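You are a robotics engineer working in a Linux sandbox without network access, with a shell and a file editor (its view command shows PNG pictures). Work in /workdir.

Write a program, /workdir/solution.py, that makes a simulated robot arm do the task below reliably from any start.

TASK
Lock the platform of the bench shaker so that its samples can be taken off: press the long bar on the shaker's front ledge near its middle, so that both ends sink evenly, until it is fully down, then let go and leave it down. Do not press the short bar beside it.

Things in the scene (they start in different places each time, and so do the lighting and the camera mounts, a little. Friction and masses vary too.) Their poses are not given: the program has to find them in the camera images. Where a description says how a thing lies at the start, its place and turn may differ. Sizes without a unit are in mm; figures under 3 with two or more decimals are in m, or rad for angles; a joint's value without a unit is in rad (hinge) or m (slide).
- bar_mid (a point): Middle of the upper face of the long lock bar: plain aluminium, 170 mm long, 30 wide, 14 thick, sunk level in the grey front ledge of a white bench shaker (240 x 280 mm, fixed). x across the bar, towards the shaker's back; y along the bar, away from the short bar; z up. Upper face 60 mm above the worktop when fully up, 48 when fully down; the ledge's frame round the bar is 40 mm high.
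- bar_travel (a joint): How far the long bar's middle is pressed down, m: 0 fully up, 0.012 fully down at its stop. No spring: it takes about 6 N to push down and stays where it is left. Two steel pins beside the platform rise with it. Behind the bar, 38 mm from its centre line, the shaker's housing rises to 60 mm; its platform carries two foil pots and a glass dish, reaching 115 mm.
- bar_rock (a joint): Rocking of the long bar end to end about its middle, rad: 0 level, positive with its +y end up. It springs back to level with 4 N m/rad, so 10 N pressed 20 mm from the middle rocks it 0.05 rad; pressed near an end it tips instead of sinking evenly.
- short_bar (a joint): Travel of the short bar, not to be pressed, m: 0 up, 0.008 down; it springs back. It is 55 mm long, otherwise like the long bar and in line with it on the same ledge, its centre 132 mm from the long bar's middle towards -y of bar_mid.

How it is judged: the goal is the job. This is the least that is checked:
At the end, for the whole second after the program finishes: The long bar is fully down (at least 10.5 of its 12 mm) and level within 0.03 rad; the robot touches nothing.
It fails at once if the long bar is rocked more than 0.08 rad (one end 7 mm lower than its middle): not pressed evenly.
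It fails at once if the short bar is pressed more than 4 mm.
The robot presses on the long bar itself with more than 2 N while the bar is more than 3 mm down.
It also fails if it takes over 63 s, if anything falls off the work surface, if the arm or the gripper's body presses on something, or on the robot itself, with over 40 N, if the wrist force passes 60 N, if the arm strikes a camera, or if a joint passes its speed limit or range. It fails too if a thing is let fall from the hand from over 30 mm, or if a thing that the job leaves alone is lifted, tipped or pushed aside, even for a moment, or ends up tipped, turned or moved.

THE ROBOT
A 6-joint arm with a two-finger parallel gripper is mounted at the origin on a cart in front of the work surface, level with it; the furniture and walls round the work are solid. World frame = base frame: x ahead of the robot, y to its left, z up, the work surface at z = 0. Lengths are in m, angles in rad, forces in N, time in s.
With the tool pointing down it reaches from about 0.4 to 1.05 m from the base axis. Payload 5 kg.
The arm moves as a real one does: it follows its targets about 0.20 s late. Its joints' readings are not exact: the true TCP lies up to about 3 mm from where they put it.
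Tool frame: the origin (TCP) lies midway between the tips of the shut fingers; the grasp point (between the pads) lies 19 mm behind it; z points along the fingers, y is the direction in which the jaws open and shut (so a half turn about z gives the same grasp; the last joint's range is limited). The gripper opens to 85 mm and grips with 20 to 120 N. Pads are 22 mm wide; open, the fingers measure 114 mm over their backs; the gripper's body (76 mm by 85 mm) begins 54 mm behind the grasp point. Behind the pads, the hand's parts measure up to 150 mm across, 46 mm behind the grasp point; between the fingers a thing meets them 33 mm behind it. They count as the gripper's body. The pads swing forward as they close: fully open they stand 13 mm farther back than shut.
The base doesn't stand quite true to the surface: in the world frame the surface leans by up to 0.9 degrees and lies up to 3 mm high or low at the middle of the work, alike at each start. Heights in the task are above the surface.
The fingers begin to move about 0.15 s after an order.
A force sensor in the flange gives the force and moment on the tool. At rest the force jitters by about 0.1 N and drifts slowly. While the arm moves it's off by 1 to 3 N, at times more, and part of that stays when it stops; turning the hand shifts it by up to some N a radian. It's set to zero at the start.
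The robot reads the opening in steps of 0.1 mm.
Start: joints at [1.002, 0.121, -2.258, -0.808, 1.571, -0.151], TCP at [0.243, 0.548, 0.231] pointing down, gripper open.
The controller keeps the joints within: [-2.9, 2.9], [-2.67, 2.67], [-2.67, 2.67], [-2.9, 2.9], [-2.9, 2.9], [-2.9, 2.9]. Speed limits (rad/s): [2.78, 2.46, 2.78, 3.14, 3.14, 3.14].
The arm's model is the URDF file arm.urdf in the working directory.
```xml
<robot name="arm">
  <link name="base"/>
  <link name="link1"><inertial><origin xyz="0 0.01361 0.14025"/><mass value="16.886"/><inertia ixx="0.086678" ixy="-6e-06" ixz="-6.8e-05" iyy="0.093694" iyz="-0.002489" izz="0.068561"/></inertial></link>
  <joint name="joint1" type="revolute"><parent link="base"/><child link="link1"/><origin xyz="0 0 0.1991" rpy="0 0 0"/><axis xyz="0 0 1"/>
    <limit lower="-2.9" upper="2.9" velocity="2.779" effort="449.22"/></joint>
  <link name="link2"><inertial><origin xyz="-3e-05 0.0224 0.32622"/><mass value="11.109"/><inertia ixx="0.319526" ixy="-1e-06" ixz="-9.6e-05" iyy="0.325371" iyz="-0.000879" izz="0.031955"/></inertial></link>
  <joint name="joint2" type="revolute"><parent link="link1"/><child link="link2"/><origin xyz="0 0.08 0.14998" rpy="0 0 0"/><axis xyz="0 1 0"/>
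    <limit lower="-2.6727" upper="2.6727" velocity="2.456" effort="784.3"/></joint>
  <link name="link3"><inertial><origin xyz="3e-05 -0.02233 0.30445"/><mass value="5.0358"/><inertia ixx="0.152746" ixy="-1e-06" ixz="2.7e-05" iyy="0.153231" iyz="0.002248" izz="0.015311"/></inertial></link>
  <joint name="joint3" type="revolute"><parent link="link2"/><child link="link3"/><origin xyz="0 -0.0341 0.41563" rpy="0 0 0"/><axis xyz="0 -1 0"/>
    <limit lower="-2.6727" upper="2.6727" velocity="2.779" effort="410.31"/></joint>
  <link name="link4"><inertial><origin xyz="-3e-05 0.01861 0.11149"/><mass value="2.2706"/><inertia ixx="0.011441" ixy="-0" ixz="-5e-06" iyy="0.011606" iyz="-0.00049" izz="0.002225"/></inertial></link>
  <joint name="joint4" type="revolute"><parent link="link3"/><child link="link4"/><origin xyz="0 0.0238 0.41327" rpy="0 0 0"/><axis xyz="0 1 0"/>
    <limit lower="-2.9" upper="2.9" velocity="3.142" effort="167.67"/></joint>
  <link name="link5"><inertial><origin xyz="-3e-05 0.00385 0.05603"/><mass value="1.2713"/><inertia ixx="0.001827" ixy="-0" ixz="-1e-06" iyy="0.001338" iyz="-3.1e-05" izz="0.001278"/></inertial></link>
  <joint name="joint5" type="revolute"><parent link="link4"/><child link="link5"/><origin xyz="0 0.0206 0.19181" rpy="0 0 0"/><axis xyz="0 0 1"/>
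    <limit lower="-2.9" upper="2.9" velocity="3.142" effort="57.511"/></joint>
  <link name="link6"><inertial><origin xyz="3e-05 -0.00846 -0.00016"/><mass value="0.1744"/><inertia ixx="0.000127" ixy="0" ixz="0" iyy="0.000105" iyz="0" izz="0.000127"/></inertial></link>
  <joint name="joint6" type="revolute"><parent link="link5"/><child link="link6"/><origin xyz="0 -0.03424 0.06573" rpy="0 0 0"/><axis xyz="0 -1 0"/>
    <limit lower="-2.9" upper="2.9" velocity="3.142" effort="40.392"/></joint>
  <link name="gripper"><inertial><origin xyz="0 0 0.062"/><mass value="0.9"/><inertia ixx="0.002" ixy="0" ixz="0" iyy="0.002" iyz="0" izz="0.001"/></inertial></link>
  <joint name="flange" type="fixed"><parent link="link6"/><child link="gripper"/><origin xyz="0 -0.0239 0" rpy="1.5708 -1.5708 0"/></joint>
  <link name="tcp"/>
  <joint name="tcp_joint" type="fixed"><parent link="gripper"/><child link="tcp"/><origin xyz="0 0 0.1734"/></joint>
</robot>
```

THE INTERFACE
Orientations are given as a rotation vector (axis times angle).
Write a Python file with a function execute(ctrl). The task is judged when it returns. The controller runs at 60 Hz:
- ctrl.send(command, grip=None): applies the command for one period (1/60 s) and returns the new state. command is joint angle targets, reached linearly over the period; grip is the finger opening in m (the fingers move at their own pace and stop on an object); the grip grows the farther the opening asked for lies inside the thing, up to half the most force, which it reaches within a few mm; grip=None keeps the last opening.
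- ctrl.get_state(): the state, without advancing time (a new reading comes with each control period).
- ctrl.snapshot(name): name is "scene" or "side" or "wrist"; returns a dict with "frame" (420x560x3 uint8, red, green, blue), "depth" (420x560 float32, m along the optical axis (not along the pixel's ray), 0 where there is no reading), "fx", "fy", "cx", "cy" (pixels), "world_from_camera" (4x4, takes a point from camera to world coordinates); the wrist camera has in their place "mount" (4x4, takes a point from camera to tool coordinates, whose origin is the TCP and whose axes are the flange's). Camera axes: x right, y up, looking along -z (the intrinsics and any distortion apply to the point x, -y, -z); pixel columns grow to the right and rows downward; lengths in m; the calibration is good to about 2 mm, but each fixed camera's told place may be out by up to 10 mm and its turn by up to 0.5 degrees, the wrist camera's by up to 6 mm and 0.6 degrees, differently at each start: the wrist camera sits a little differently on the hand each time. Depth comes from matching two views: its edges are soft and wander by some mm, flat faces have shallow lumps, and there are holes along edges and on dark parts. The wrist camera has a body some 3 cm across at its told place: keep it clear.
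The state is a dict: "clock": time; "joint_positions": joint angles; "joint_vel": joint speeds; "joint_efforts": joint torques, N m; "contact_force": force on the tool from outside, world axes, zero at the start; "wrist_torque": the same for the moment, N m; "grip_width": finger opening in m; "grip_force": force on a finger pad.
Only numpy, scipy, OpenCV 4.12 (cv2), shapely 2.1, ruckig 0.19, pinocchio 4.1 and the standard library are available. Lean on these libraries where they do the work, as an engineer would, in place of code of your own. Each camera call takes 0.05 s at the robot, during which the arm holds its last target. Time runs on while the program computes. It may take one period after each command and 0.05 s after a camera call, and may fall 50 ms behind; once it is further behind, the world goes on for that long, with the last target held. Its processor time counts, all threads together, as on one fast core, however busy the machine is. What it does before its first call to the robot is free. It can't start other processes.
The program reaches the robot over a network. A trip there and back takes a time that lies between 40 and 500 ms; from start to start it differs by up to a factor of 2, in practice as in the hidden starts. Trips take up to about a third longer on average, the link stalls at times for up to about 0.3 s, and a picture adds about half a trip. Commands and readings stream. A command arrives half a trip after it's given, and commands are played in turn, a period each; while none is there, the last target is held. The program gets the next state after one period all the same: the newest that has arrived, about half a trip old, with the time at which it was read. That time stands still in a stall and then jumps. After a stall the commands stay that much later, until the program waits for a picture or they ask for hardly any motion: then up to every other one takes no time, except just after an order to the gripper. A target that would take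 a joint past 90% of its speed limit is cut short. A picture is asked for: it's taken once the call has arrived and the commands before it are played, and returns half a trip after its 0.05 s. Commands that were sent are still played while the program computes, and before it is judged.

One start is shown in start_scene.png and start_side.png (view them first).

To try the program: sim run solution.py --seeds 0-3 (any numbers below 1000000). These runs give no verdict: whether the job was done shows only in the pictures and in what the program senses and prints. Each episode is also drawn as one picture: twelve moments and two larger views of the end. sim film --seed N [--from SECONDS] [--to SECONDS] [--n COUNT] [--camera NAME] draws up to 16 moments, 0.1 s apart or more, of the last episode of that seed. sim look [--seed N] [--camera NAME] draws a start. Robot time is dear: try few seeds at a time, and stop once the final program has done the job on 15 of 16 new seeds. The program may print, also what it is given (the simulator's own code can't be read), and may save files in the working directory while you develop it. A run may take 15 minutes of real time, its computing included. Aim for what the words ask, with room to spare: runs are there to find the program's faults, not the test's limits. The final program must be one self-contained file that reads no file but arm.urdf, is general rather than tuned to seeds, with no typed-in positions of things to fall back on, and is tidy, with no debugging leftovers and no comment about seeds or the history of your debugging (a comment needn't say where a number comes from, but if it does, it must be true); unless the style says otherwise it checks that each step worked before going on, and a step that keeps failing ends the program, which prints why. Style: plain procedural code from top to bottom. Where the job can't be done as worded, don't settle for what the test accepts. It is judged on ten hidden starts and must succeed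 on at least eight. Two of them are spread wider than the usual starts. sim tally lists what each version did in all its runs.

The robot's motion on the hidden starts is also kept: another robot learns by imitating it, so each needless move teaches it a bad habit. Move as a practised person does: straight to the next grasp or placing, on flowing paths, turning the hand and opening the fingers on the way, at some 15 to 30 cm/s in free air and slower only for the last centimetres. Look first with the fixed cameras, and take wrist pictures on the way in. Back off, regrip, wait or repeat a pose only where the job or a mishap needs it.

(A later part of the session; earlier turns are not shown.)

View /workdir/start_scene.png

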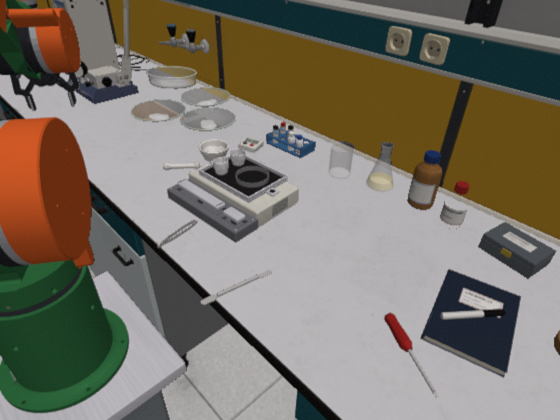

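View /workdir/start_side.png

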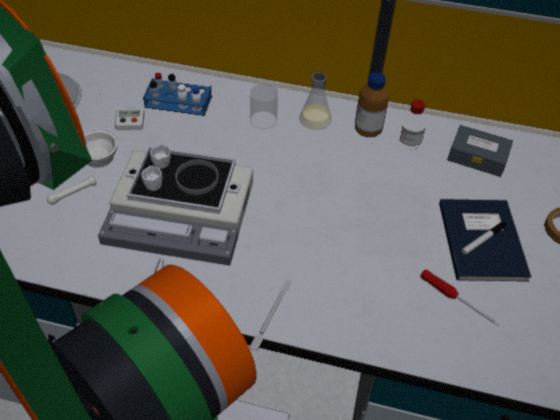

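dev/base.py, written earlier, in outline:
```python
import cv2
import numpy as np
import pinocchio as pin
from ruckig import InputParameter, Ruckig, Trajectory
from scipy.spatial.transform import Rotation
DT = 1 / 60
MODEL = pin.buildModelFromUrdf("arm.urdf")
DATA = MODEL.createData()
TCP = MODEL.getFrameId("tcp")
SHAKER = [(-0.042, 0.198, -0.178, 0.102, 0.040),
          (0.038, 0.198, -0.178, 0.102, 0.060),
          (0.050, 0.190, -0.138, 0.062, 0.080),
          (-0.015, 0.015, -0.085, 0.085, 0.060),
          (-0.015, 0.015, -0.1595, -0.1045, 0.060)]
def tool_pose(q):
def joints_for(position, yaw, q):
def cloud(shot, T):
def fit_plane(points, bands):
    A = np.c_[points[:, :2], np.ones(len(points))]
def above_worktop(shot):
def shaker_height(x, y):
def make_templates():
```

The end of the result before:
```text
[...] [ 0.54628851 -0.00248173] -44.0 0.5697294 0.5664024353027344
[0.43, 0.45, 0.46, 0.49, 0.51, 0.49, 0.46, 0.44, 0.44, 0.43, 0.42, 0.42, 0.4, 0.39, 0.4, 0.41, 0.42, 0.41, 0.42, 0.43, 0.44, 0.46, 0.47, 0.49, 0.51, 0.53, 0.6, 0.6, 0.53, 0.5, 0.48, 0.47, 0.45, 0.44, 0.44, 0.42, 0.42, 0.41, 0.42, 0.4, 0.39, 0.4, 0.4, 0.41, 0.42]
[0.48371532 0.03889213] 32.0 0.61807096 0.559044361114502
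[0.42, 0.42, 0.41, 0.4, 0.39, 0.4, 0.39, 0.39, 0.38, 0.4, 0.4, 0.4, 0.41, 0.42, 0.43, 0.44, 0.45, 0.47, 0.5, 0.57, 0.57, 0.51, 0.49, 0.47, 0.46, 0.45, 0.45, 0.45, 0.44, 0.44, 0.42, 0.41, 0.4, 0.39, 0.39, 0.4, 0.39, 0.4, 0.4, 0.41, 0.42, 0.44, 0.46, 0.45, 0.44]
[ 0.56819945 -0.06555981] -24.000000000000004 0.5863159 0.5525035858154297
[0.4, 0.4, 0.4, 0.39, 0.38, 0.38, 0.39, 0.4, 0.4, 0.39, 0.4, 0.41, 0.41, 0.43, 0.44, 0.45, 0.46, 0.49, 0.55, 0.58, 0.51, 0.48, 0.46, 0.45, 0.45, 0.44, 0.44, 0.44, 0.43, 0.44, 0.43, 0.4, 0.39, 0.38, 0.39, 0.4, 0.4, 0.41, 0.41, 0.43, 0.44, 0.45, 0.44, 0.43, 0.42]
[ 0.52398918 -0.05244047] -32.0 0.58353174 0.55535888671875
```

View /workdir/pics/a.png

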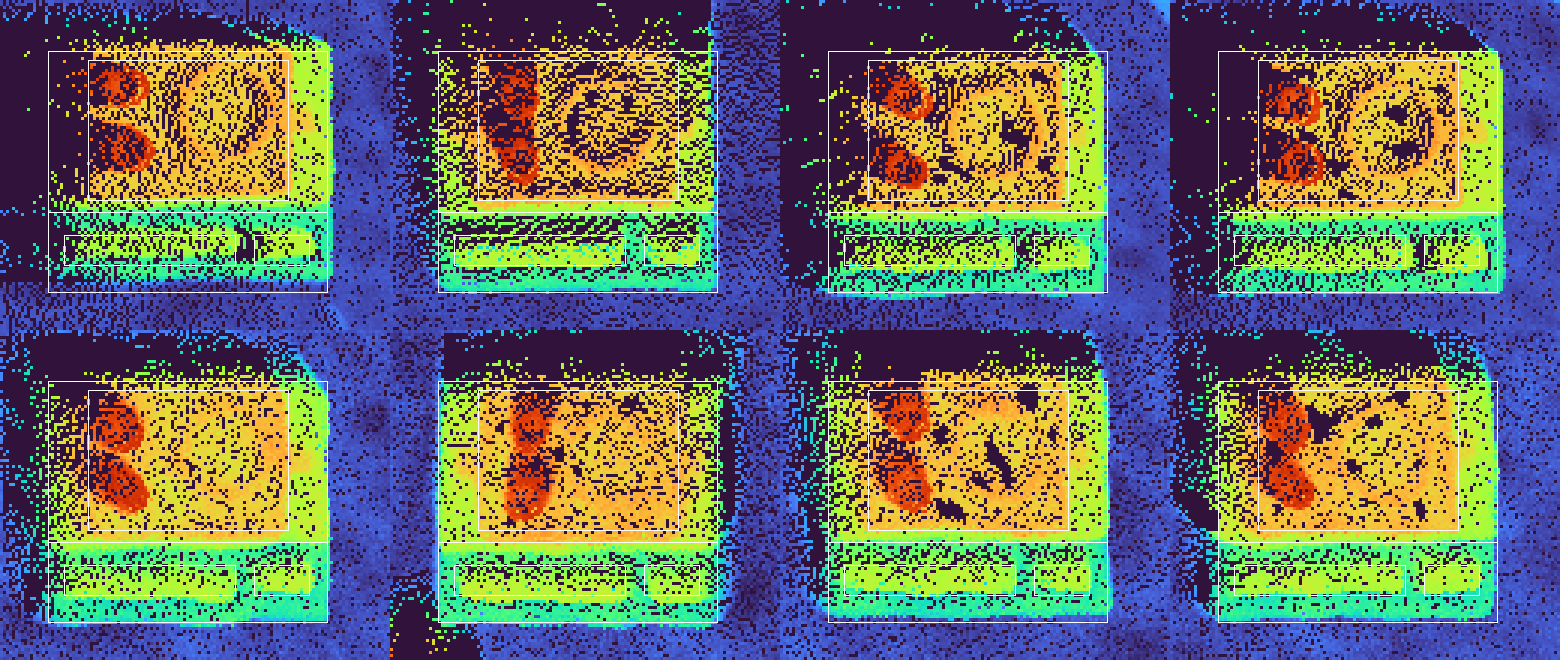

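```bash
cd /workdir; sim run dev/p1.py --seeds 4-6 | cut -c1-300; cat > dev/t2.py <<'E'
import sys,glob,pickle,time;sys.path.insert(0,'dev')
from base import *
ims=[]
for f in sorted(glob.glob('data/hov*')):
    D=pickle.load(open(f,'rb'));s=D['w1'];T=tool_pose(D['s1']['joint_positions']);P=cloud(s,T@s['mount'])
    h=cv2.applyColorMap(np.clip((P[...,2]+.0)/.1*255,0,255).astype('u1'),cv2.COLORMAP_TURBO);h[s['depth']==0]=0
    ims.append(np.hstack([D['w0']['frame'][...,::-1],s['frame'][...,::-1],h]))
    print(tool_pose(D['s0']['joint_positions'])[:3,3],T[:3,3],tool_pose(D['q1'])[:3,3])
cv2.imwrite('pics/a.png',np.vstack(ims))
E
python3 dev/t2.py
```

View /workdir/pics/a.png

```text
seed 4: ran (8.22 s, 0.57 s of it while the program computed)
  peaks (forces smoothed over 0.04 s; joint_speed as a share of its limit): {'wrist_N': 0.31, 'joint_speed': 0.19}
  printed:
    [0.44, 0.43, 0.42, 0.42, 0.41, 0.4, 0.39, 0.37, 0.37, 0.37, 0.39, 0.41, 0.39, 0.39, 0.4, 0.41, 0.42, 0.43, 0.45, 0.47, 0.5, 0.56, 0.61, 0.53, 0.48, 0.47, 0.45, 0.44, 0.44, 0.43, 0.42, 0.42, 0.41, 0.41, 0.39, 0.37, 0.37, 0.38, 0.39, 0.39, 0.4, 0.41, 0.42, 0.43, 0.46]
    [0.50084075 0.07334844] -0.06981317007977318 0.6065083
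    {'clock': 5.7, 'joint_positions': array([-0.03292484,  0.17221285, -2.54703641, -1.14864458,  1.57081011,
            0.03578925]), 'joint_vel': array([-0.00401804,  0.00040419, -0.00037775, -0.00040986,  0.00059218,
            0.0008416 ]), 'joint_efforts': array([-4.71630264e+00, -2.51802894e+01,  1.37069510e+01, -9.91924522e+00,
           -1.13641946e-02,  5.23511909e-01]), 'contact_force': array([0.55474529, 6.59729809, 0.06696116]), 'wrist_torque': array([ 0.2011376 , -0.01774535, -0.06162169]), 'grip_force': 0.0, 'grip_width': 0.0} {'clock': 6.75, 'joint_positions': array([-0.03393287,  0.1723044 , -2.54730272, -1.14880
            0.03587398]), 'joint_vel': array([-0.0002025 , -0.00022633,  0.00023009,  0.00019449,  0.0002925 ,
            0.0004598 ]), 'joint_efforts': array([ -5.34867868, -25.07978564,  13.66562599,  -9.88590544,
            -0.09030195,   0.54135925]), 'contact_force': array([ 0.52414604,  6.60609559, -0.29324413]), 'wrist_torque': array([ 0.20332077, -0.00924973, -0.06679018]), 'grip_force': 0.0, 'grip_width': 0.0} [-0.03393664  0.17229599 -2.54730592 -1.14880545  1.57079266  0.03587285]
seed 5: ran (7.61 s, 0.53 s of it while the program computed)
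  peaks (forces smoothed over 0.04 s; joint_speed as a share of its limit): {'wrist_N': 0.22, 'joint_speed': 0.13}
  printed:
    [0.41, 0.41, 0.4, 0.4, 0.39, 0.38, 0.38, 0.37, 0.37, 0.39, 0.39, 0.4, 0.4, 0.41, 0.42, 0.42, 0.43, 0.45, 0.47, 0.52, 0.6, 0.55, 0.49, 0.48, 0.47, 0.45, 0.45, 0.45, 0.45, 0.45, 0.45, 0.44, 0.42, 0.4, 0.4, 0.4, 0.4, 0.4, 0.41, 0.42, 0.42, 0.42, 0.44, 0.44, 0.42]
    [0.53370074 0.24838589] -0.3490658503988659 0.5994135
    {'clock': 5.2917, 'joint_positions': array([ 0.28243547,  0.31047377, -2.33367551, -1.07354843,  1.57080402,
            0.63013941]), 'joint_vel': array([-3.81031315e-03,  1.04787314e-03,  5.97054435e-05, -2.18495087e-03,
            9.01312897e-04,  5.33481946e-03]), 'joint_efforts': array([-4.62008653e+00, -3.78536456e+01,  1.59586161e+01, -9.89735262e+00,
           -1.50877090e-02,  4.37518857e-01]), 'contact_force': array([ 5.1846996 , -2.1177447 ,  0.08358077]), 'wrist_torque': array([-0.1123864 , -0.32825953, -0.19273558]), 'grip_force': 0.0, 'grip_width': 0.0} {'clock': 6.1917, 'joint_positions': array([ 0.28158789,  0.31077817, -2.33375237, -1.
            0.63064181]), 'joint_vel': array([ 7.20855680e-04,  7.01851208e-05, -3.43731718e-04,  7.97337159e-04,
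           -2.31690603e-04, -6.30101900e-04]), 'joint_efforts': array([ -5.22655797, -37.44519426,  15.83508413,  -9.96002202,
            -0.03791184,   0.51919293]), 'contact_force': array([ 5.64423936, -2.66001071,  0.21835428]), 'wrist_torque': array([-0.15414746, -0.34853811, -0.19274975]), 'grip_force': 0.0, 'grip_width': 0.0} [ 0.28158445  0.31077409 -2.33375903 -1.07373463  1.57079336  0.63064663]
seed 6: ran (7.85 s, 0.55 s of it while the program computed)
  peaks (forces smoothed over 0.04 s; joint_speed as a share of its limit): {'wrist_N': 0.36, 'joint_speed': 0.24}
  printed:
    [0.44, 0.44, 0.43, 0.42, 0.41, 0.41, 0.4, 0.4, 0.4, 0.41, 0.43, 0.42, 0.42, 0.42, 0.43, 0.44, 0.45, 0.46, 0.48, 0.52, 0.59, 0.62, 0.54, 0.5, 0.48, 0.47, 0.45, 0.45, 0.45, 0.44, 0.44, 0.43, 0.42, 0.4, 0.4, 0.4, 0.41, 0.41, 0.41, 0.43, 0.44, 0.44, 0.46, 0.48, 0.48]
    [ 0.46560513 -0.06061328] -0.20943951023931956 0.6240586
    {'clock': 5.45, 'joint_positions': array([-0.32159171,  0.10362296, -2.6394262 , -1.17240601,  1.57079519,
           -0.11356748]), 'joint_vel': array([-0.0066311 ,  0.00050345, -0.00306212, -0.00268818, -0.00012663,
           -0.00042623]), 'joint_efforts': array([-4.50825415e+00, -4.02476688e+01,  1.32389477e+01, -9.93123336e+00,
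           -1.47659220e-02,  4.19923148e-01]), 'contact_force': array([ 3.23945437, -6.25040879,  0.49572983]), 'wrist_torque': array([-0.19158898, -0.0794104 ,  0.24584349]), 'grip_force': 0.0, 'grip_width': 0.0} {'clock': 6.4167, 'joint_positions': array([-0.32297291,  0.10361678, -2.63979266, -1.
           -0.1135455 ]), 'joint_vel': array([ 4.01333854e-05,  5.02569326e-04,  3.80969642e-04, -2.18185838e-04,
           -3.81194418e-04, -7.14456316e-04]), 'joint_efforts': array([ -5.49170452, -40.2583805 ,  13.05090156, -10.00933042,
            -0.05910823,   0.39107548]), 'contact_force': array([ 3.38186474, -6.2517485 ,  0.56031798]), 'wrist_torque': array([-0.18508907, -0.08751742,  0.24423476]), 'grip_force': 0.0, 'grip_width': 0.0} [-0.32297732  0.10362076 -2.63980182 -1.17262667  1.57079268 -0.11354148]
seed 4 drawn, picture: /workdir/pics/film_7_4.png
seed 5 drawn, picture: /workdir/pics/film_7_5.png
seed 6 drawn, picture: /workdir/pics/film_7_6.png
3 run
[ 0.46585822 -0.06002395  0.15009911] [ 0.46561068 -0.06061248  0.15000455] [ 0.46560513 -0.06061328  0.15      ]
[0.53355218 0.24886084 0.15016472] [0.53370183 0.24839099 0.15000024] [0.53370074 0.24838589 0.15      ]
[0.50090962 0.07385446 0.15011502] [0.50083984 0.07335133 0.14999614] [0.50084074 0.07334843 0.14999999]
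```

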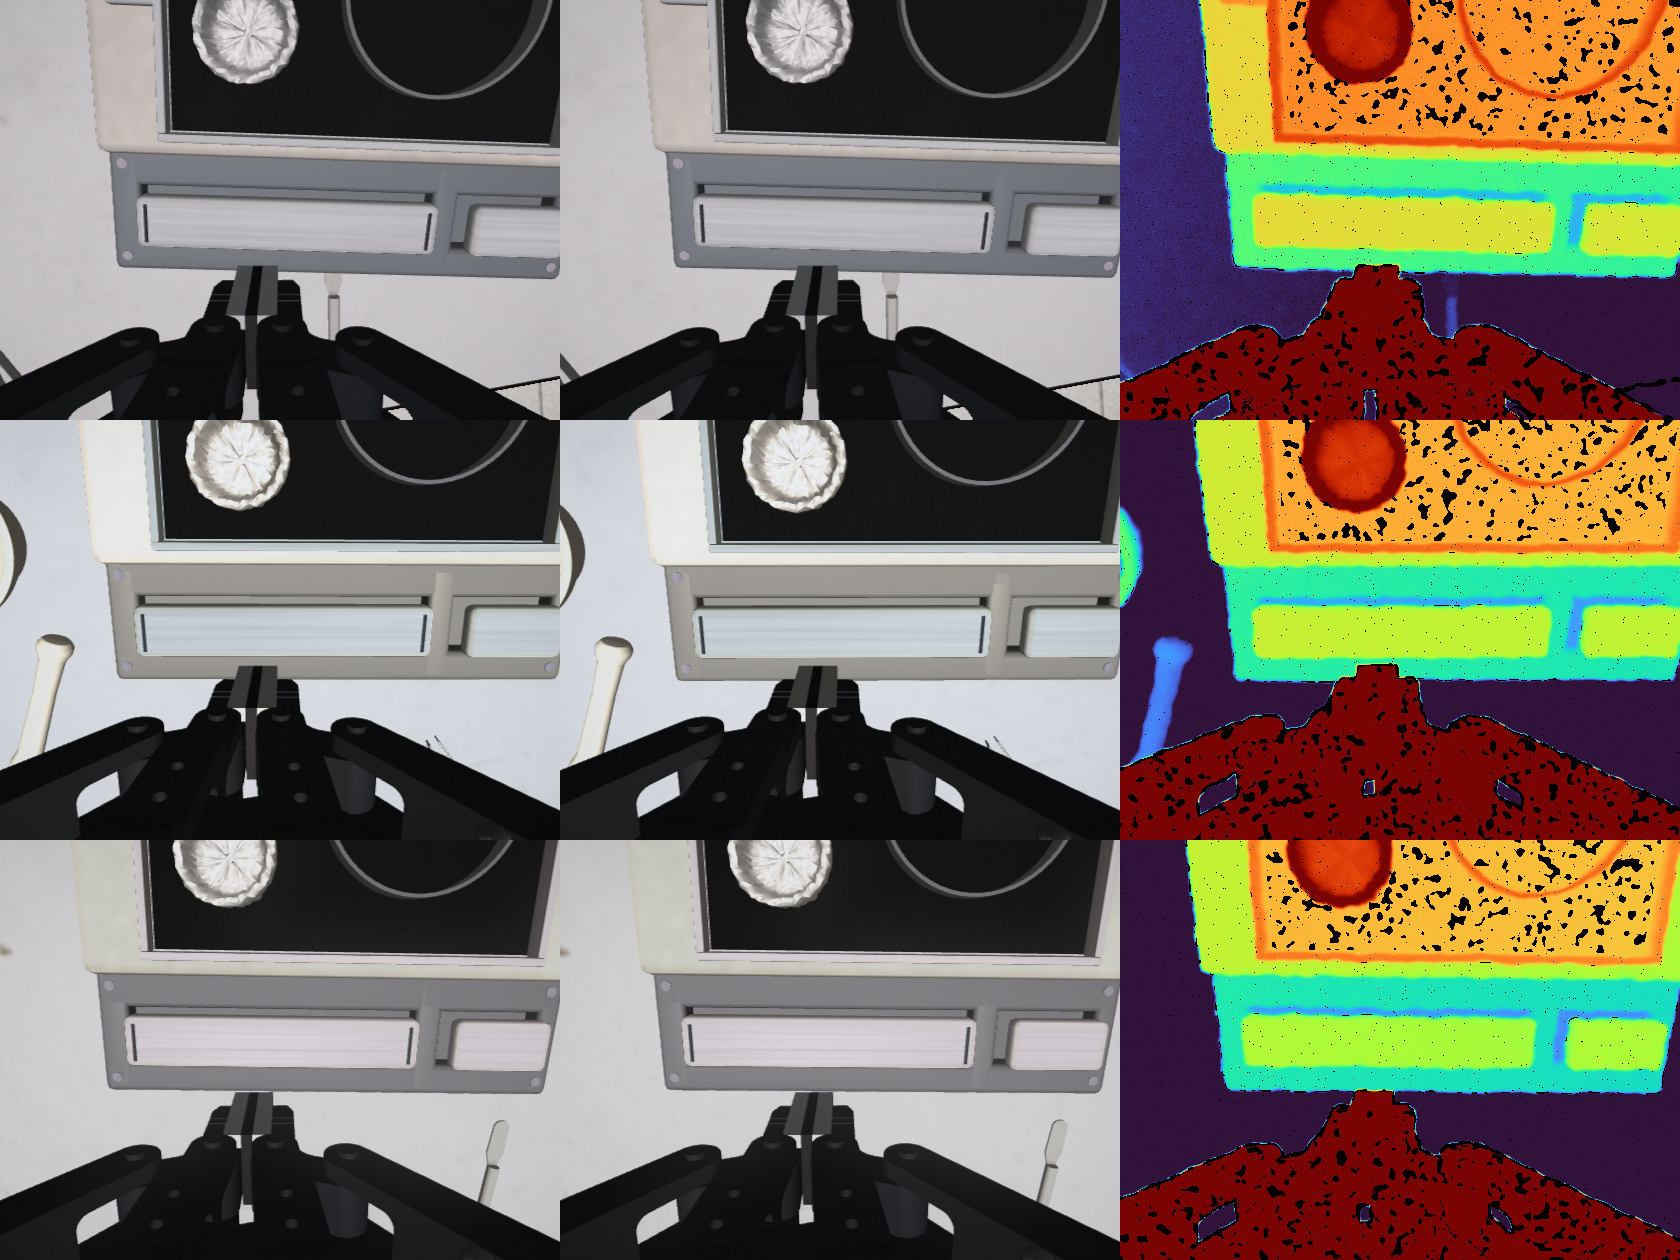

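```bash
cd /workdir; cat > dev/t3.py <<'E'
import sys,glob,pickle,time;sys.path.insert(0,'dev')
from base import *
np.set_printoptions(precision=2,suppress=True,linewidth=200)
ims=[]
for f in sorted(glob.glob('data/hov*')):
  D=pickle.load(open(f,'rb'))
  for w,st in(('w0','s0'),('w1','s1')):
    s=D[w];T=tool_pose(D[st]['joint_positions']);P=cloud(s,s['mount'])*1000;ok=s['depth']>0
    W=cloud(s,T@s['mount'])*1000
    print(f,w,'bar z',np.median(W[205:215,160:400,2]) if 0 else np.median(W[205:220,160:400,2]))
    if w=='w1':
      for v in range(240,330,4):
        m=ok[v]&(P[v,:,2]<20)&(abs(P[v,:,1])<25)
        if m.sum()>3:
            p=P[v][m];c=abs(p[:,1]-np.median(p[:,1]))<5;print(v,m.sum(),np.median(p[c],0),p[:,1].min().round(1),p[:,1].max().round(1))
      h=cv2.applyColorMap(np.clip((P[...,0]+15)/40*255,0,255).astype('u1'),cv2.COLORMAP_TURBO);h[~ok]=0
      ims.append(cv2.resize(np.vstack([s['frame'][230:340,200:310,::-1],h[230:340,200:310]]),None,fx=5,fy=5,interpolation=0))
  print([round(x['clock'],3) for _,x in D['log'][::10]])
  print(np.array([x['contact_force'][2] for _,x in D['log'][::10]]))
cv2.imwrite('pics/a.png',np.hstack(ims))
E
python3 dev/t3.py
```

View /workdir/pics/a.png

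View /workdir/pics/film_7_6.png

```text
data/hov_1799221178611.pkl w0 bar z 59.85714024333036
data/hov_1799221178611.pkl w1 bar z 59.94439058367228
268 34 [ 9.87  3.52 -8.15] -5.0 7.8
272 40 [ 10.82   1.38 -13.66] -7.7 7.5
276 42 [ 10.76   1.53 -16.64] -6.5 7.6
280 63 [ 10.81   0.33 -19.73] -11.7 11.2
284 76 [ 10.89   1.26 -22.75] -16.0 15.2
288 82 [ 11.     2.09 -25.73] -14.7 14.9
292 78 [ 11.05   1.31 -28.46] -14.9 12.3
296 79 [ 11.21   1.2  -31.29] -12.4 12.5
300 91 [ 10.81   2.29 -32.91] -16.8 15.3
304 93 [ 11.01   2.05 -35.63] -18.1 15.0
308 93 [ 10.86   1.9  -37.59] -13.4 15.2
312 84 [ 11.     3.05 -40.02] -13.5 16.3
316 81 [ 10.8    2.89 -41.74] -12.2 15.8
320 98 [ 10.05   0.15 -42.43] -19.1 16.6
324 106 [ 10.74  -0.74 -45.6 ] -18.9 17.4
328 109 [  8.9    1.22 -44.36] -20.0 16.3
[1.342, 1.508, 1.675, 1.842, 2.008, 2.175, 2.342, 2.508, 2.675, 2.842, 3.008, 3.175, 3.342, 3.508, 3.675, 3.842, 4.008, 4.175, 4.342, 4.508, 4.675, 4.842, 5.467, 5.633, 5.8]
[ 0.36 -0.02  0.27  0.07 -0.2  -0.3   0.04  0.64 -0.07  0.58 -0.27  0.82  0.78 -0.98 -1.92 -0.6  -0.29 -0.25 -0.07  0.65  0.79 -0.09  0.5   0.54  0.21]
data/hov_1799221178644.pkl w0 bar z 54.85157017331288
data/hov_1799221178644.pkl w1 bar z 54.952233694830696
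248 31 [15.49 -0.4  -4.36] -5.5 7.0
252 38 [15.5   1.45 -8.18] -6.4 7.4
256 40 [ 15.08   1.43 -10.67] -6.6 7.7
260 63 [ 14.77   1.08 -13.35] -12.2 13.2
264 75 [ 15.02   3.21 -17.28] -16.4 15.5
268 82 [ 15.05   1.83 -20.48] -13.7 14.6
272 78 [ 14.95   3.06 -23.25] -17.4 15.6
276 76 [ 15.06   0.02 -26.39] -12.5 15.2
280 75 [ 15.24   1.8  -29.52] -11.8 14.7
284 83 [ 15.01   1.98 -31.67] -10.8 15.9
288 78 [ 14.94   2.23 -34.05] -9.0 14.4
292 86 [ 14.47  -1.04 -35.5 ] -15.4 14.9
296 106 [ 14.83  -0.86 -38.6 ] -17.3 16.3
300 131 [ 15.77  -1.72 -42.69] -25.0 16.5
304 139 [ 15.78  -2.22 -44.84] -24.9 24.9
308 155 [ 15.42  -2.02 -46.22] -24.9 24.8
312 177 [ 15.31  -1.41 -48.  ] -24.6 24.8
316 182 [ 12.3    1.43 -44.46] -24.9 24.9
320 178 [ 15.62   5.07 -52.31] -24.9 24.8
324 193 [ 19.43  -2.41 -60.72] -25.0 24.9
328 201 [ 12.49  -1.5  -50.49] -24.9 24.9
[1.233, 1.4, 1.567, 1.733, 1.9, 2.067, 2.233, 2.4, 2.567, 2.733, 2.9, 3.067, 3.233, 3.4, 3.567, 3.733, 3.9, 4.067, 4.233, 4.4, 4.567, 4.733, 5.308, 5.475, 5.642]
[ 0.22  0.2   0.21  0.23  0.02  0.28  0.18  0.51 -0.07  0.22  0.02 -0.28  0.99 -0.36  0.4  -1.   -1.33  0.37  0.76  0.64  0.33  0.14  0.14 -0.1   0.05]
data/hov_1799221178987.pkl w0 bar z 51.390979126979204
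data/hov_1799221178987.pkl w1 bar z 51.45263212429921
252 23 [10.28 -3.77  5.64] -7.1 5.0
256 37 [12.46 -0.05 -3.93] -7.3 5.9
260 38 [12.33  0.07 -7.24] -7.1 5.9
264 41 [ 12.26   0.04 -10.51] -9.1 6.2
268 62 [ 12.28   1.74 -13.89] -13.6 11.7
272 64 [ 12.25  -0.27 -16.97] -15.8 10.1
276 75 [ 12.22   2.08 -19.93] -15.0 13.5
280 79 [ 12.25   0.67 -22.9 ] -16.2 14.0
284 87 [ 12.5    0.6  -26.23] -16.1 14.2
288 86 [ 12.53   0.74 -28.94] -16.5 13.3
292 80 [ 12.31   0.46 -31.04] -14.8 13.8
296 88 [ 12.25   1.05 -33.38] -14.1 13.9
300 100 [ 12.56  -1.55 -36.36] -21.9 13.4
304 92 [ 11.34  -1.63 -36.27] -18.2 13.6
308 121 [ 12.81  -2.96 -41.27] -25.0 25.0
312 138 [ 12.84  -0.21 -43.42] -24.4 24.9
316 172 [ 11.42   0.01 -42.86] -25.0 24.8
320 165 [  8.43  -2.02 -39.55] -24.9 24.8
324 182 [  9.96  -2.1  -44.25] -24.9 24.9
328 199 [ 12.49  -2.52 -50.46] -24.8 24.9
[1.508, 1.675, 1.842, 2.008, 2.175, 2.35, 2.508, 2.675, 2.842, 3.008, 3.183, 3.342, 3.508, 3.675, 3.842, 4.008, 4.175, 4.342, 4.508, 4.675, 4.842, 5.008, 5.717, 5.883, 6.05]
[ 0.04  0.1   0.18  0.01  0.29  0.09 -0.28  0.56 -0.26 -0.02  1.    0.42  1.4  -0.97  0.89 -1.04  0.2  -1.   -0.4  -0.23  0.84 -0.49  0.05 -0.11 -0.15]
```

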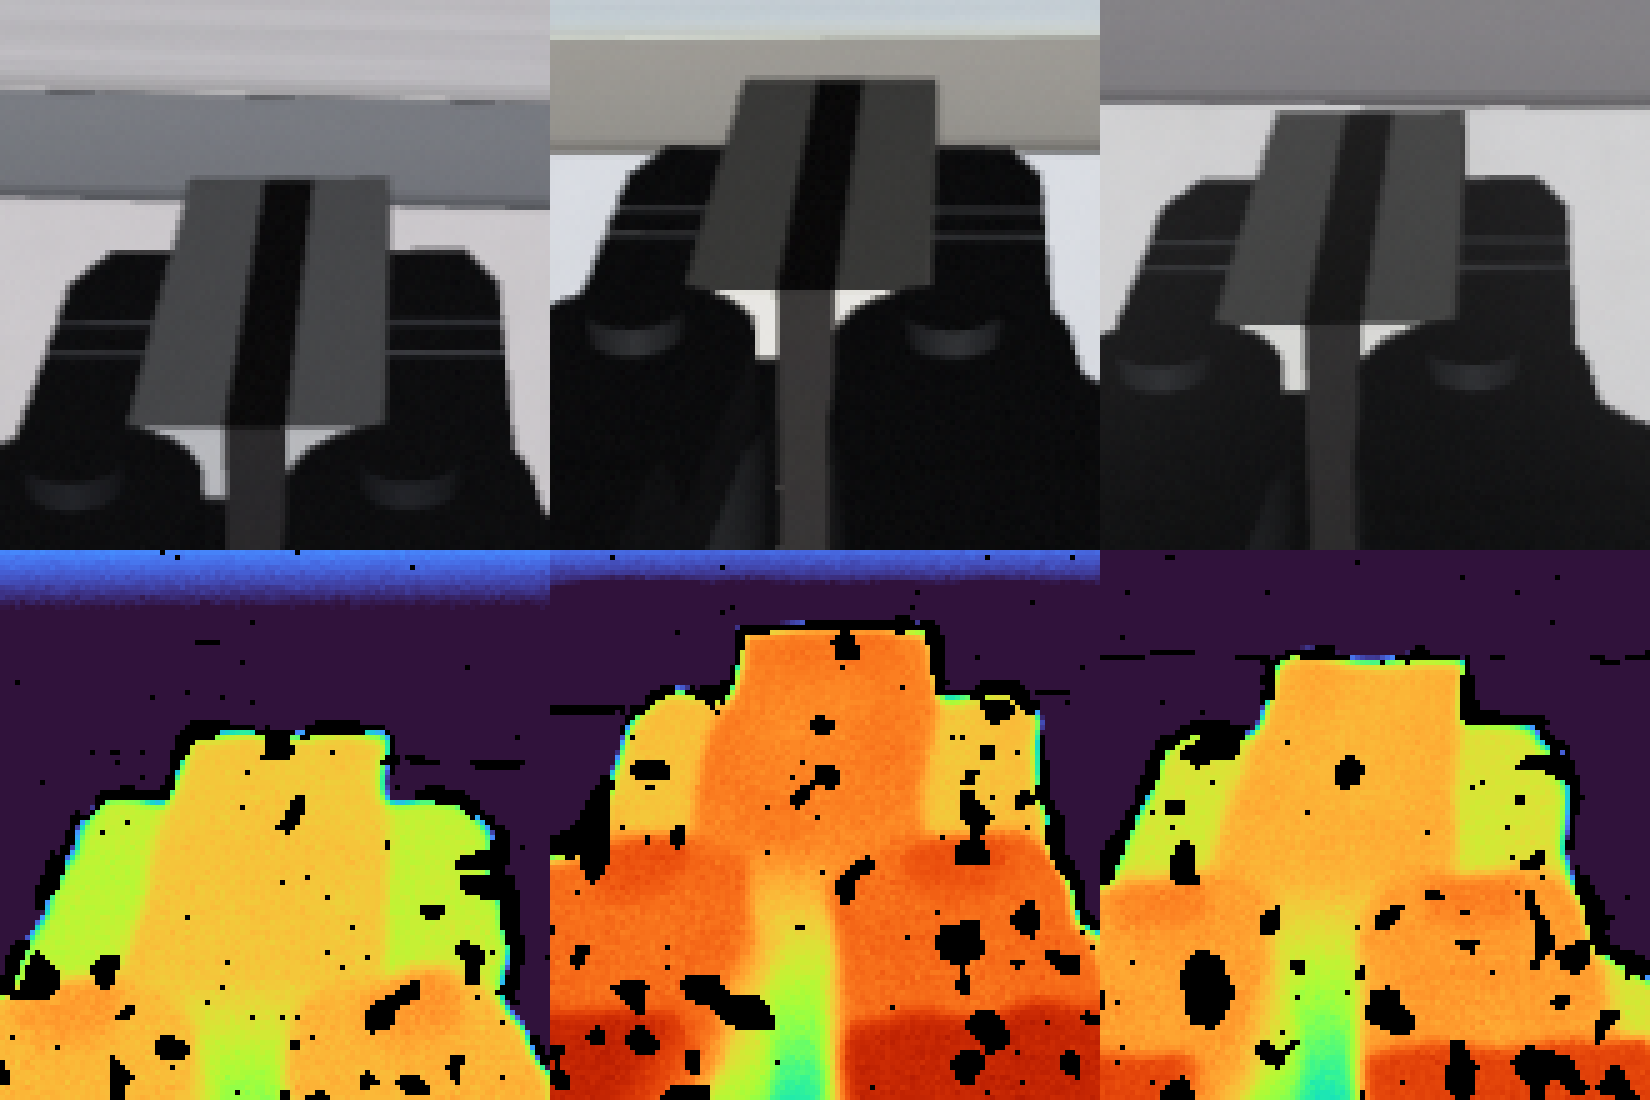

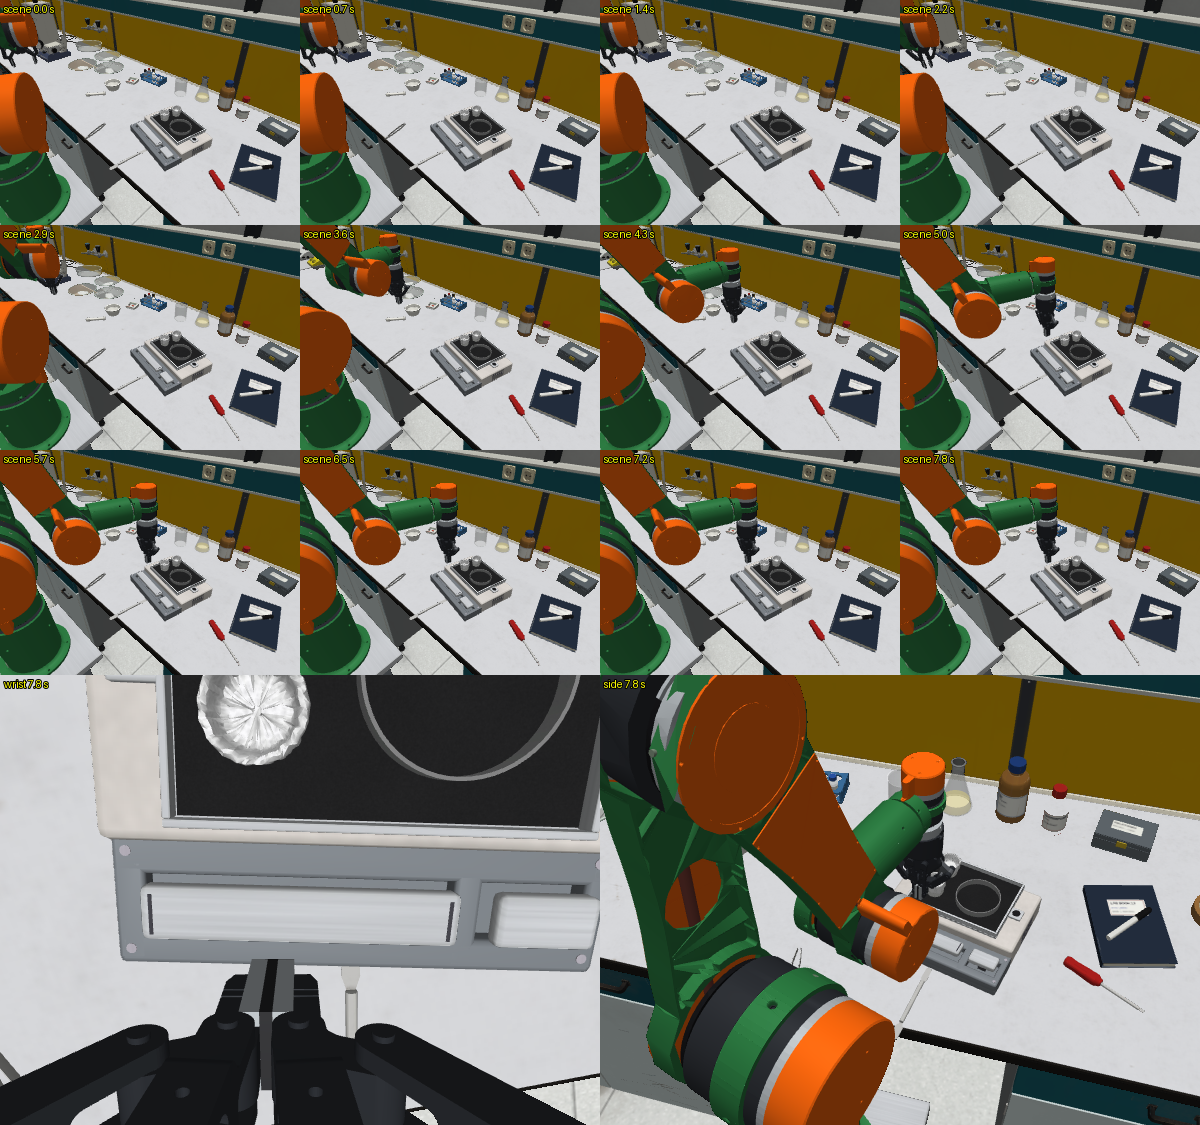

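```bash
cd /workdir; cat > solution.py <<'E'
"""Lock the bench shaker: press its long bar down in the middle with the shut fingertips.

Bar frame: origin at the middle of the long bar, x towards the shaker's back, y along
the bar away from the short one. The hand is held with its jaws along the bar.
"""
import cv2
import numpy as np
import pinocchio as pin
from ruckig import InputParameter, Ruckig, Trajectory
from scipy.spatial.transform import Rotation

cv2.setNumThreads(1)

DT = 1 / 60
MODEL = pin.buildModelFromUrdf("arm.urdf")
DATA = MODEL.createData()
TCP = MODEL.getFrameId("tcp")
JOINT_LIMITS = np.array([2.85, 2.62, 2.58, 2.85, 2.85, 2.85])  # inside the controller's
PAD_HALF_WIDTH = 0.011

BAR_LENGTH, BAR_WIDTH = 0.170, 0.030
BAR_TOP, BAR_TRAVEL, LEDGE_TOP = 0.060, 0.012, 0.040
# The shaker as boxes in the bar frame: x from, x to, y from, y to, height.
SHAKER = [(-0.042, 0.198, -0.178, 0.102, 0.040),  # body with its ledge
          (0.038, 0.198, -0.178, 0.102, 0.060),   # housing
          (0.050, 0.190, -0.138, 0.062, 0.080),   # platform
          (-0.015, 0.015, -0.085, 0.085, 0.060),  # long bar
          (-0.015, 0.015, -0.160, -0.105, 0.060)]  # short bar
SHAKER_CENTRE = np.array([0.078, -0.038])
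LEVELS = np.array([0.0, 0.040, 0.060, 0.080])
CELL = 0.006          # of the height map

HOVER = 0.090         # fingertips above the bar for the wrist pictures
FREE_SPEED = 0.28
PRESS_SPEED = 0.014
PRESS_GAP = 0.007     # above the bar, where the press speed is reached
TOUCH_FORCE = 3.0
STOP_FORCE = 14.0
MAX_FORCE = 30.0


class Failure(Exception):
    """A step did not work; the message says why."""


# ---------------------------------------------------------------- arm

def tool_pose(q):
    pin.framesForwardKinematics(MODEL, DATA, q)
    return DATA.oMf[TCP].homogeneous.copy()


def joints_for(position, yaw, lean, q):
    """Joints near q for a hand that points down, leaning back about the bar's axis."""
    turn = Rotation.from_euler("ZYX", [yaw, lean, np.pi]).as_matrix()
    goal = pin.SE3(turn, np.asarray(position, float))
    for _ in range(100):
        pin.framesForwardKinematics(MODEL, DATA, q)
        error = pin.log6(DATA.oMf[TCP].actInv(goal)).vector
        if np.linalg.norm(error) < 1e-6:
            return q
        step = np.linalg.solve(pin.computeFrameJacobian(MODEL, DATA, q, TCP), error)
        q = q + step * min(1.0, 0.2 / np.abs(step).max())
    raise Failure(f"the arm cannot reach {np.round(position, 3)}")


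def choose_lean(xy, yaw, q):
    """The least lean that keeps the elbow clear of its limit, from hover to press."""
    for lean in np.radians(np.arange(0, 21, 2)):
        column = [joints_for([*xy, z], yaw, lean, q) for z in (BAR_TOP + HOVER, LEDGE_TOP)]
        if (np.abs(column) < JOINT_LIMITS).all():
            return lean
    raise Failure("the bar is too close to the base to be pressed from above")


def profile(length, speed, start_speed=0.0, end_speed=0.0):
    """Share of a path covered after each control period, jerk-limited."""
    order = InputParameter(1)
    order.current_position, order.current_velocity = [0.0], [start_speed]
    order.target_position, order.target_velocity = [length], [end_speed]
    order.max_velocity, order.max_acceleration, order.max_jerk = [speed], [0.6], [3.0]
    path = Trajectory(1)
    Ruckig(1).calculate(order, path)
    times = np.linspace(0, path.duration, max(1, round(path.duration / DT)) + 1)[1:]
    return [path.at_time(t)[0][0] / length for t in times]


def move(ctrl, start, goal, end_speed=0.0):
    """Go along the joint-space line with the fingers shut; returns the states read."""
    track = [tool_pose(start + s * (goal - start))[:3, 3] for s in np.linspace(0, 1, 12)]
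    length = np.linalg.norm(np.diff(track, axis=0), axis=1).sum()
    return [ctrl.send(start + s * (goal - start), 0.0)
            for s in profile(length, FREE_SPEED, end_speed=end_speed)]


# ---------------------------------------------------------------- vision

def cloud(shot, from_camera):
    """A point for every pixel; NaN where there is no depth."""
    depth = np.where(shot["depth"] > 0, shot["depth"], np.nan)
    v, u = np.indices(depth.shape)
    rays = np.stack([(u - shot["cx"]) / shot["fx"], (shot["cy"] - v) / shot["fy"],
                     -np.ones(depth.shape)], -1)
    return (rays * depth[..., None]) @ from_camera[:3, :3].T + from_camera[:3, 3]


def yaw_matrix(yaw):
    return np.array([[np.cos(yaw), -np.sin(yaw)], [np.sin(yaw), np.cos(yaw)]])


def fit_plane(points, bands):
    """(a, b, c) of z = ax + by + c, refitted to the points within each band in turn."""
    terms = np.c_[points[:, :2], np.ones(len(points))]
    plane = np.array([0, 0, np.median(points[:, 2])])
    for band in bands:
        near = np.abs(terms @ plane - points[:, 2]) < band
        plane = np.linalg.lstsq(terms[near], points[near, 2], rcond=None)[0]
    return plane


def above_worktop(shot):
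    """A fixed camera's points within reach, with z measured from the worktop."""
    p = cloud(shot, shot["world_from_camera"]).reshape(-1, 3)
    p = p[(p[:, 0] > 0.2) & (np.hypot(p[:, 0], p[:, 1]) < 1.2) & (p[:, 2] > -0.04) & (p[:, 2] < 0.16)]
    plane = fit_plane(p[p[:, 2] < 0.04][::10], (0.02, 0.01, 0.005, 0.005))
    p[:, 2] -= p[:, :2] @ plane[:2] + plane[2]
    return p


def shaker_template(yaw):
    """The shaker and a rim of worktop from above, one channel for each height level."""
    centred = (np.indices((71, 71)).transpose(1, 2, 0) - 35) * CELL @ yaw_matrix(yaw)
    x, y = (centred + SHAKER_CENTRE).transpose(2, 0, 1)
    height = np.where((np.abs(centred) < (0.14, 0.16)).all(-1), 0.0, np.nan)
    for x0, x1, y0, y1, top in SHAKER:
        height[(x > x0) & (x < x1) & (y > y0) & (y < y1)] = top
    template = np.isclose(height[..., None], LEVELS).astype(np.float32)
    return template / template.sum()


def find_shaker(points, templates):
    """Rough (xy, yaw) of the long bar by matching the height map; None if not seen."""
    shape, corner = (190, 340), np.array([0.06, -1.02])
    cells = np.round((points[:, :2] - corner) / CELL).astype(int)
    inside = ((cells >= 0) & (cells < shape)).all(1)
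    index = np.ravel_multi_index(cells[inside].T, shape)
    count = np.bincount(index, minlength=np.prod(shape))
    total = np.bincount(index, points[inside, 2], np.prod(shape))
    height = np.where(count > 0, total / np.maximum(count, 1), -1.0).reshape(shape)
    levels = np.exp(-0.5 * ((height[..., None] - LEVELS) / 0.008) ** 2).astype(np.float32)

    # The shaker is the broadest thing of its height; every turn is tried round there.
    raised = cv2.blur(levels[..., 1:].max(-1), (40, 40))[50:-50, 50:-50]
    first = np.array(np.unravel_index(raised.argmax(), raised.shape))
    window = levels[first[0]:first[0] + 101, first[1]:first[1] + 101]
    scores = np.array([cv2.matchTemplate(window, t, cv2.TM_CCORR) for _, t in templates])
    turn, *cell = np.unravel_index(scores.argmax(), scores.shape)
    if scores.max() < 0.35:
        return None
    yaw = templates[turn][0]
    return corner + (first + cell + 35) * CELL - yaw_matrix(yaw) @ SHAKER_CENTRE, yaw


def mount_error(points):
    """Where the shut fingertips appear in the tool frame, which is the camera's error."""
    x, y, z = points.transpose(2, 0, 1)
    fingers = (np.abs(x - PAD_HALF_WIDTH) < 0.012) & (np.abs(y) < 0.03) & (np.abs(z + 0.005) < 0.02)
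    if fingers.sum() < 300:
        return None
    face = np.median(x[fingers & (np.abs(y - np.median(y[fingers])) < 0.004)])
    pads = points[fingers & (np.abs(x - face) < 0.0015)]
    tip = np.percentile(pads[:, 2], 99.5)
    middle = np.percentile(pads[pads[:, 2] > tip - 0.015, 1], [5, 95]).mean()
    return np.array([face - PAD_HALF_WIDTH, middle, tip])


def wrist_points(ctrl):
    """The wrist camera's points in the world, corrected by the fingertips it sees."""
    shot = ctrl.snapshot("wrist")
    pose = tool_pose(ctrl.get_state()["joint_positions"])
    points = cloud(shot, shot["mount"])
    error = mount_error(points)
    if error is None:
        return None
    return (points - error) @ pose[:3, :3].T + pose[:3, 3]


def find_bar(points, xy, yaw):
    """Middle of the long bar's upper face and its yaw, near a guess; None if not seen."""
    local = (points[..., :2] - xy) @ yaw_matrix(yaw)
    z = points[..., 2]
    around = (np.abs(local) < (0.025, 0.07)).all(-1) & (z < BAR_TOP + 0.02)
    if around.sum() < 1000:
        return None
    face = np.abs(z - np.percentile(z[around], 75)) < 0.004
    count, labels, stats, _ = cv2.connectedComponentsWithStats(
        cv2.morphologyEx(face.astype(np.uint8), cv2.MORPH_OPEN, np.ones((3, 3), np.uint8)))
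    for label in range(1, count):
        if stats[label, cv2.CC_STAT_AREA] < 3000:
            continue
        patch = labels == label
        centre, size, angle = cv2.minAreaRect(local[patch].astype(np.float32))
        if abs(max(size) - BAR_LENGTH) < 0.008 and abs(min(size) - BAR_WIDTH) < 0.008:
            turn = np.radians((angle + 45) % 90 - 45)
            return np.r_[xy + yaw_matrix(yaw) @ centre, np.median(z[patch])], yaw + turn
    return None


def bar_state(points, bar, yaw):
    """(travel, rock) of the long bar against the ledge round it; None if not seen."""
    local = np.dstack([(points[..., :2] - bar[:2]) @ yaw_matrix(yaw), points[..., 2]])
    x, y, z = local.transpose(2, 0, 1)
    along = (np.abs(y) < 0.075) & (z < bar[2] + 0.01)
    face = local[along & (np.abs(x) < 0.009)]
    ledge = local[along & (np.abs(x) > 0.024) & (np.abs(x) < 0.033)]
    if min(len(face), len(ledge)) < 500:
        return None
    _, rock, height = fit_plane(face, (0.01, 0.002)) - fit_plane(ledge, (0.005, 0.002))
    return BAR_TOP - LEDGE_TOP - height, rock
E
cat > dev/t4.py <<'E'
import sys,glob,pickle,time;sys.path.insert(0,'.')
from solution import *
np.set_printoptions(precision=2,suppress=True,linewidth=200)
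T=[(y,shaker_template(y)) for y in np.radians(np.arange(-180,180,3))]
class C:
    def __init__(s,a,b):s.a,s.b=a,b
    def snapshot(s,n):return s.a
    def get_state(s):return s.b
for f in sorted(glob.glob('data/cap*')+glob.glob('data/hov*')):
  D=pickle.load(open(f,'rb'));t=time.time()
  xy,yaw=find_shaker(np.vstack([above_worktop(D[n]) for n in('scene','side')]),T);print(f,xy*1e3,np.degrees(yaw),time.time()-t,[ (find_shaker(above_worktop(D[n]),T)) for n in('scene','side')])
  if 'w0' in D:
   for w,st in(('w0','s0'),('w1','s1')):
    t=time.time();P=wrist_points(C(D[w],D[st]));b,y=find_bar(P,xy,yaw);print(' ',mount_error(cloud(D[w],D[w]['mount']))*1e3,b*1e3,np.degrees(y),np.array(bar_state(P,b,y))*1e3,time.time()-t)
q0=D['state']['joint_positions'] if 'state' in D else np.array([1.002, 0.121, -2.258, -0.808, 1.571, -0.151])
for xy in [(.38,0),(.42,0),(.46,-.05),(.5,0),(.5,-.3),(.7,.3),(.4,.3)]:
  for yaw in(-1,0,1):
    try:
        t=time.time();l=choose_lean(xy,yaw,q0);q=joints_for([*xy,.15],yaw,l,q0);print(xy,yaw,np.degrees(l),q,min(tool_pose(q0+s*(q-q0))[2,3] for s in np.linspace(0,1,30)).round(3),round(time.time()-t,3))
    except Failure as e:print(xy,yaw,e)
E
python3 dev/t4.py
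```

```text
data/cap_1799221053371.pkl [543.46  -3.57] -42.0 0.3067789077758789 [(array([ 0.54, -0.01]), np.float64(-0.7330382858376184)), (array([ 0.54, -0.  ]), np.float64(-0.7330382858376184))]
data/cap_1799221053407.pkl [483.89  37.39] 33.0 0.27723145484924316 [(array([0.48, 0.04]), np.float64(0.5759586531581288)), (array([0.48, 0.03]), np.float64(0.5759586531581288))]
data/cap_1799221053456.pkl [568.2  -65.56] -24.000000000000004 0.2777130603790283 [(array([ 0.57, -0.06]), np.float64(-0.4188790204786391)), (array([ 0.57, -0.07]), np.float64(-0.4188790204786391))]
data/cap_1799221053608.pkl [521.45 -54.09] -29.999999999999996 0.2739119529724121 [(array([ 0.52, -0.05]), np.float64(-0.5235987755982988)), (array([ 0.53, -0.05]), np.float64(-0.5235987755982988))]
data/hov_1799221178611.pkl [468.49 -57.11] -14.999999999999998 0.27098965644836426 [(array([ 0.47, -0.06]), np.float64(-0.20943951023931956)), (array([ 0.47, -0.06]), np.float64(-0.2617993877991494))]
  [-0.2   1.59 -7.1 ] [457.5  -69.07  52.58] -14.076408684253693 [0.11 0.41] 0.03499484062194824
  [-0.23  1.52 -7.93] [457.9  -68.09  51.83] -13.77963399887085 [0.14 0.46] 0.031842947006225586
data/hov_1799221178644.pkl [531.56 246.24] -18.0 0.27384448051452637 [(array([0.53, 0.24]), np.float64(-0.3141592653589793)), (array([0.53, 0.25]), np.float64(-0.3141592653589793))]
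  [4.01 1.27 0.19] [527.12 241.62  54.86] -20.011192321777344 [0.72 0.93] 0.03655076026916504
  [4.02 1.52 2.13] [526.58 242.78  56.92] -20.129478454589844 [0.71 0.33] 0.03310871124267578
data/hov_1799221178987.pkl [502.4   75.95] -6.000000000000001 0.27318429946899414 [(array([0.5 , 0.08]), np.float64(-0.10471975511965978)), (array([0.5 , 0.07]), np.float64(-0.10471975511965978))]
  [1.22 0.04 2.37] [504.42  70.46  53.64] -4.910493016242981 [2.   0.51] 0.03234410285949707
  [1.22 0.04 2.08] [504.44  71.36  53.45] -4.266040563583375 [2.01 0.09] 0.036896467208862305
(0.38, 0) -1 the bar is too close to the base to be pressed from above
(0.38, 0) 0 the bar is too close to the base to be pressed from above
(0.38, 0) 1 the bar is too close to the base to be pressed from above
(0.42, 0) -1 the bar is too close to the base to be pressed from above
(0.42, 0) 0 18.0 [-0.18 -0.07 -2.51 -0.56  1.51 -0.18] 0.15 0.002
(0.42, 0) 1 the bar is too close to the base to be pressed from above
(0.46, -0.05) -1 10.0 [-0.36  0.02 -2.57 -0.87  1.67  0.63] 0.15 0.002
(0.46, -0.05) 0 8.0 [-0.28  0.03 -2.55 -0.88  1.53 -0.28] 0.15 0.001
(0.46, -0.05) 1 14.0 [-0.19  0.08 -2.58 -0.99  1.34 -1.18] 0.15 0.002
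(0.5, 0) -1 0.0 [-0.18  0.16 -2.56 -1.15  1.57  0.82] 0.15 0.0
(0.5, 0) 0 0.0 [-0.18  0.16 -2.56 -1.15  1.57 -0.18] 0.15 0.0
(0.5, 0) 1 0.0 [-0.18  0.16 -2.56 -1.15  1.57 -1.18] 0.15 0.0
(0.5, -0.3) -1 0.0 [-0.7   0.3  -2.35 -1.08  1.57  0.3 ] 0.15 0.001
(0.5, -0.3) 0 0.0 [-0.7   0.3  -2.35 -1.08  1.57 -0.7 ] 0.15 0.001
(0.5, -0.3) 1 0.0 [-0.7   0.3  -2.35 -1.08  1.57 -1.7 ] 0.15 0.001
(0.7, 0.3) -1 0.0 [ 0.29  0.59 -1.85 -0.86  1.57  1.29] 0.15 0.0
(0.7, 0.3) 0 0.0 [ 0.29  0.59 -1.85 -0.86  1.57  0.29] 0.15 0.0
(0.7, 0.3) 1 0.0 [ 0.29  0.59 -1.85 -0.86  1.57 -0.71] 0.15 0.0
(0.4, 0.3) -1 0.0 [ 0.46  0.16 -2.56 -1.15  1.57  1.46] 0.15 0.0
(0.4, 0.3) 0 0.0 [ 0.46  0.16 -2.56 -1.15  1.57  0.46] 0.15 0.0
(0.4, 0.3) 1 0.0 [ 0.46  0.16 -2.56 -1.15  1.57 -0.54] 0.15 0.0
```

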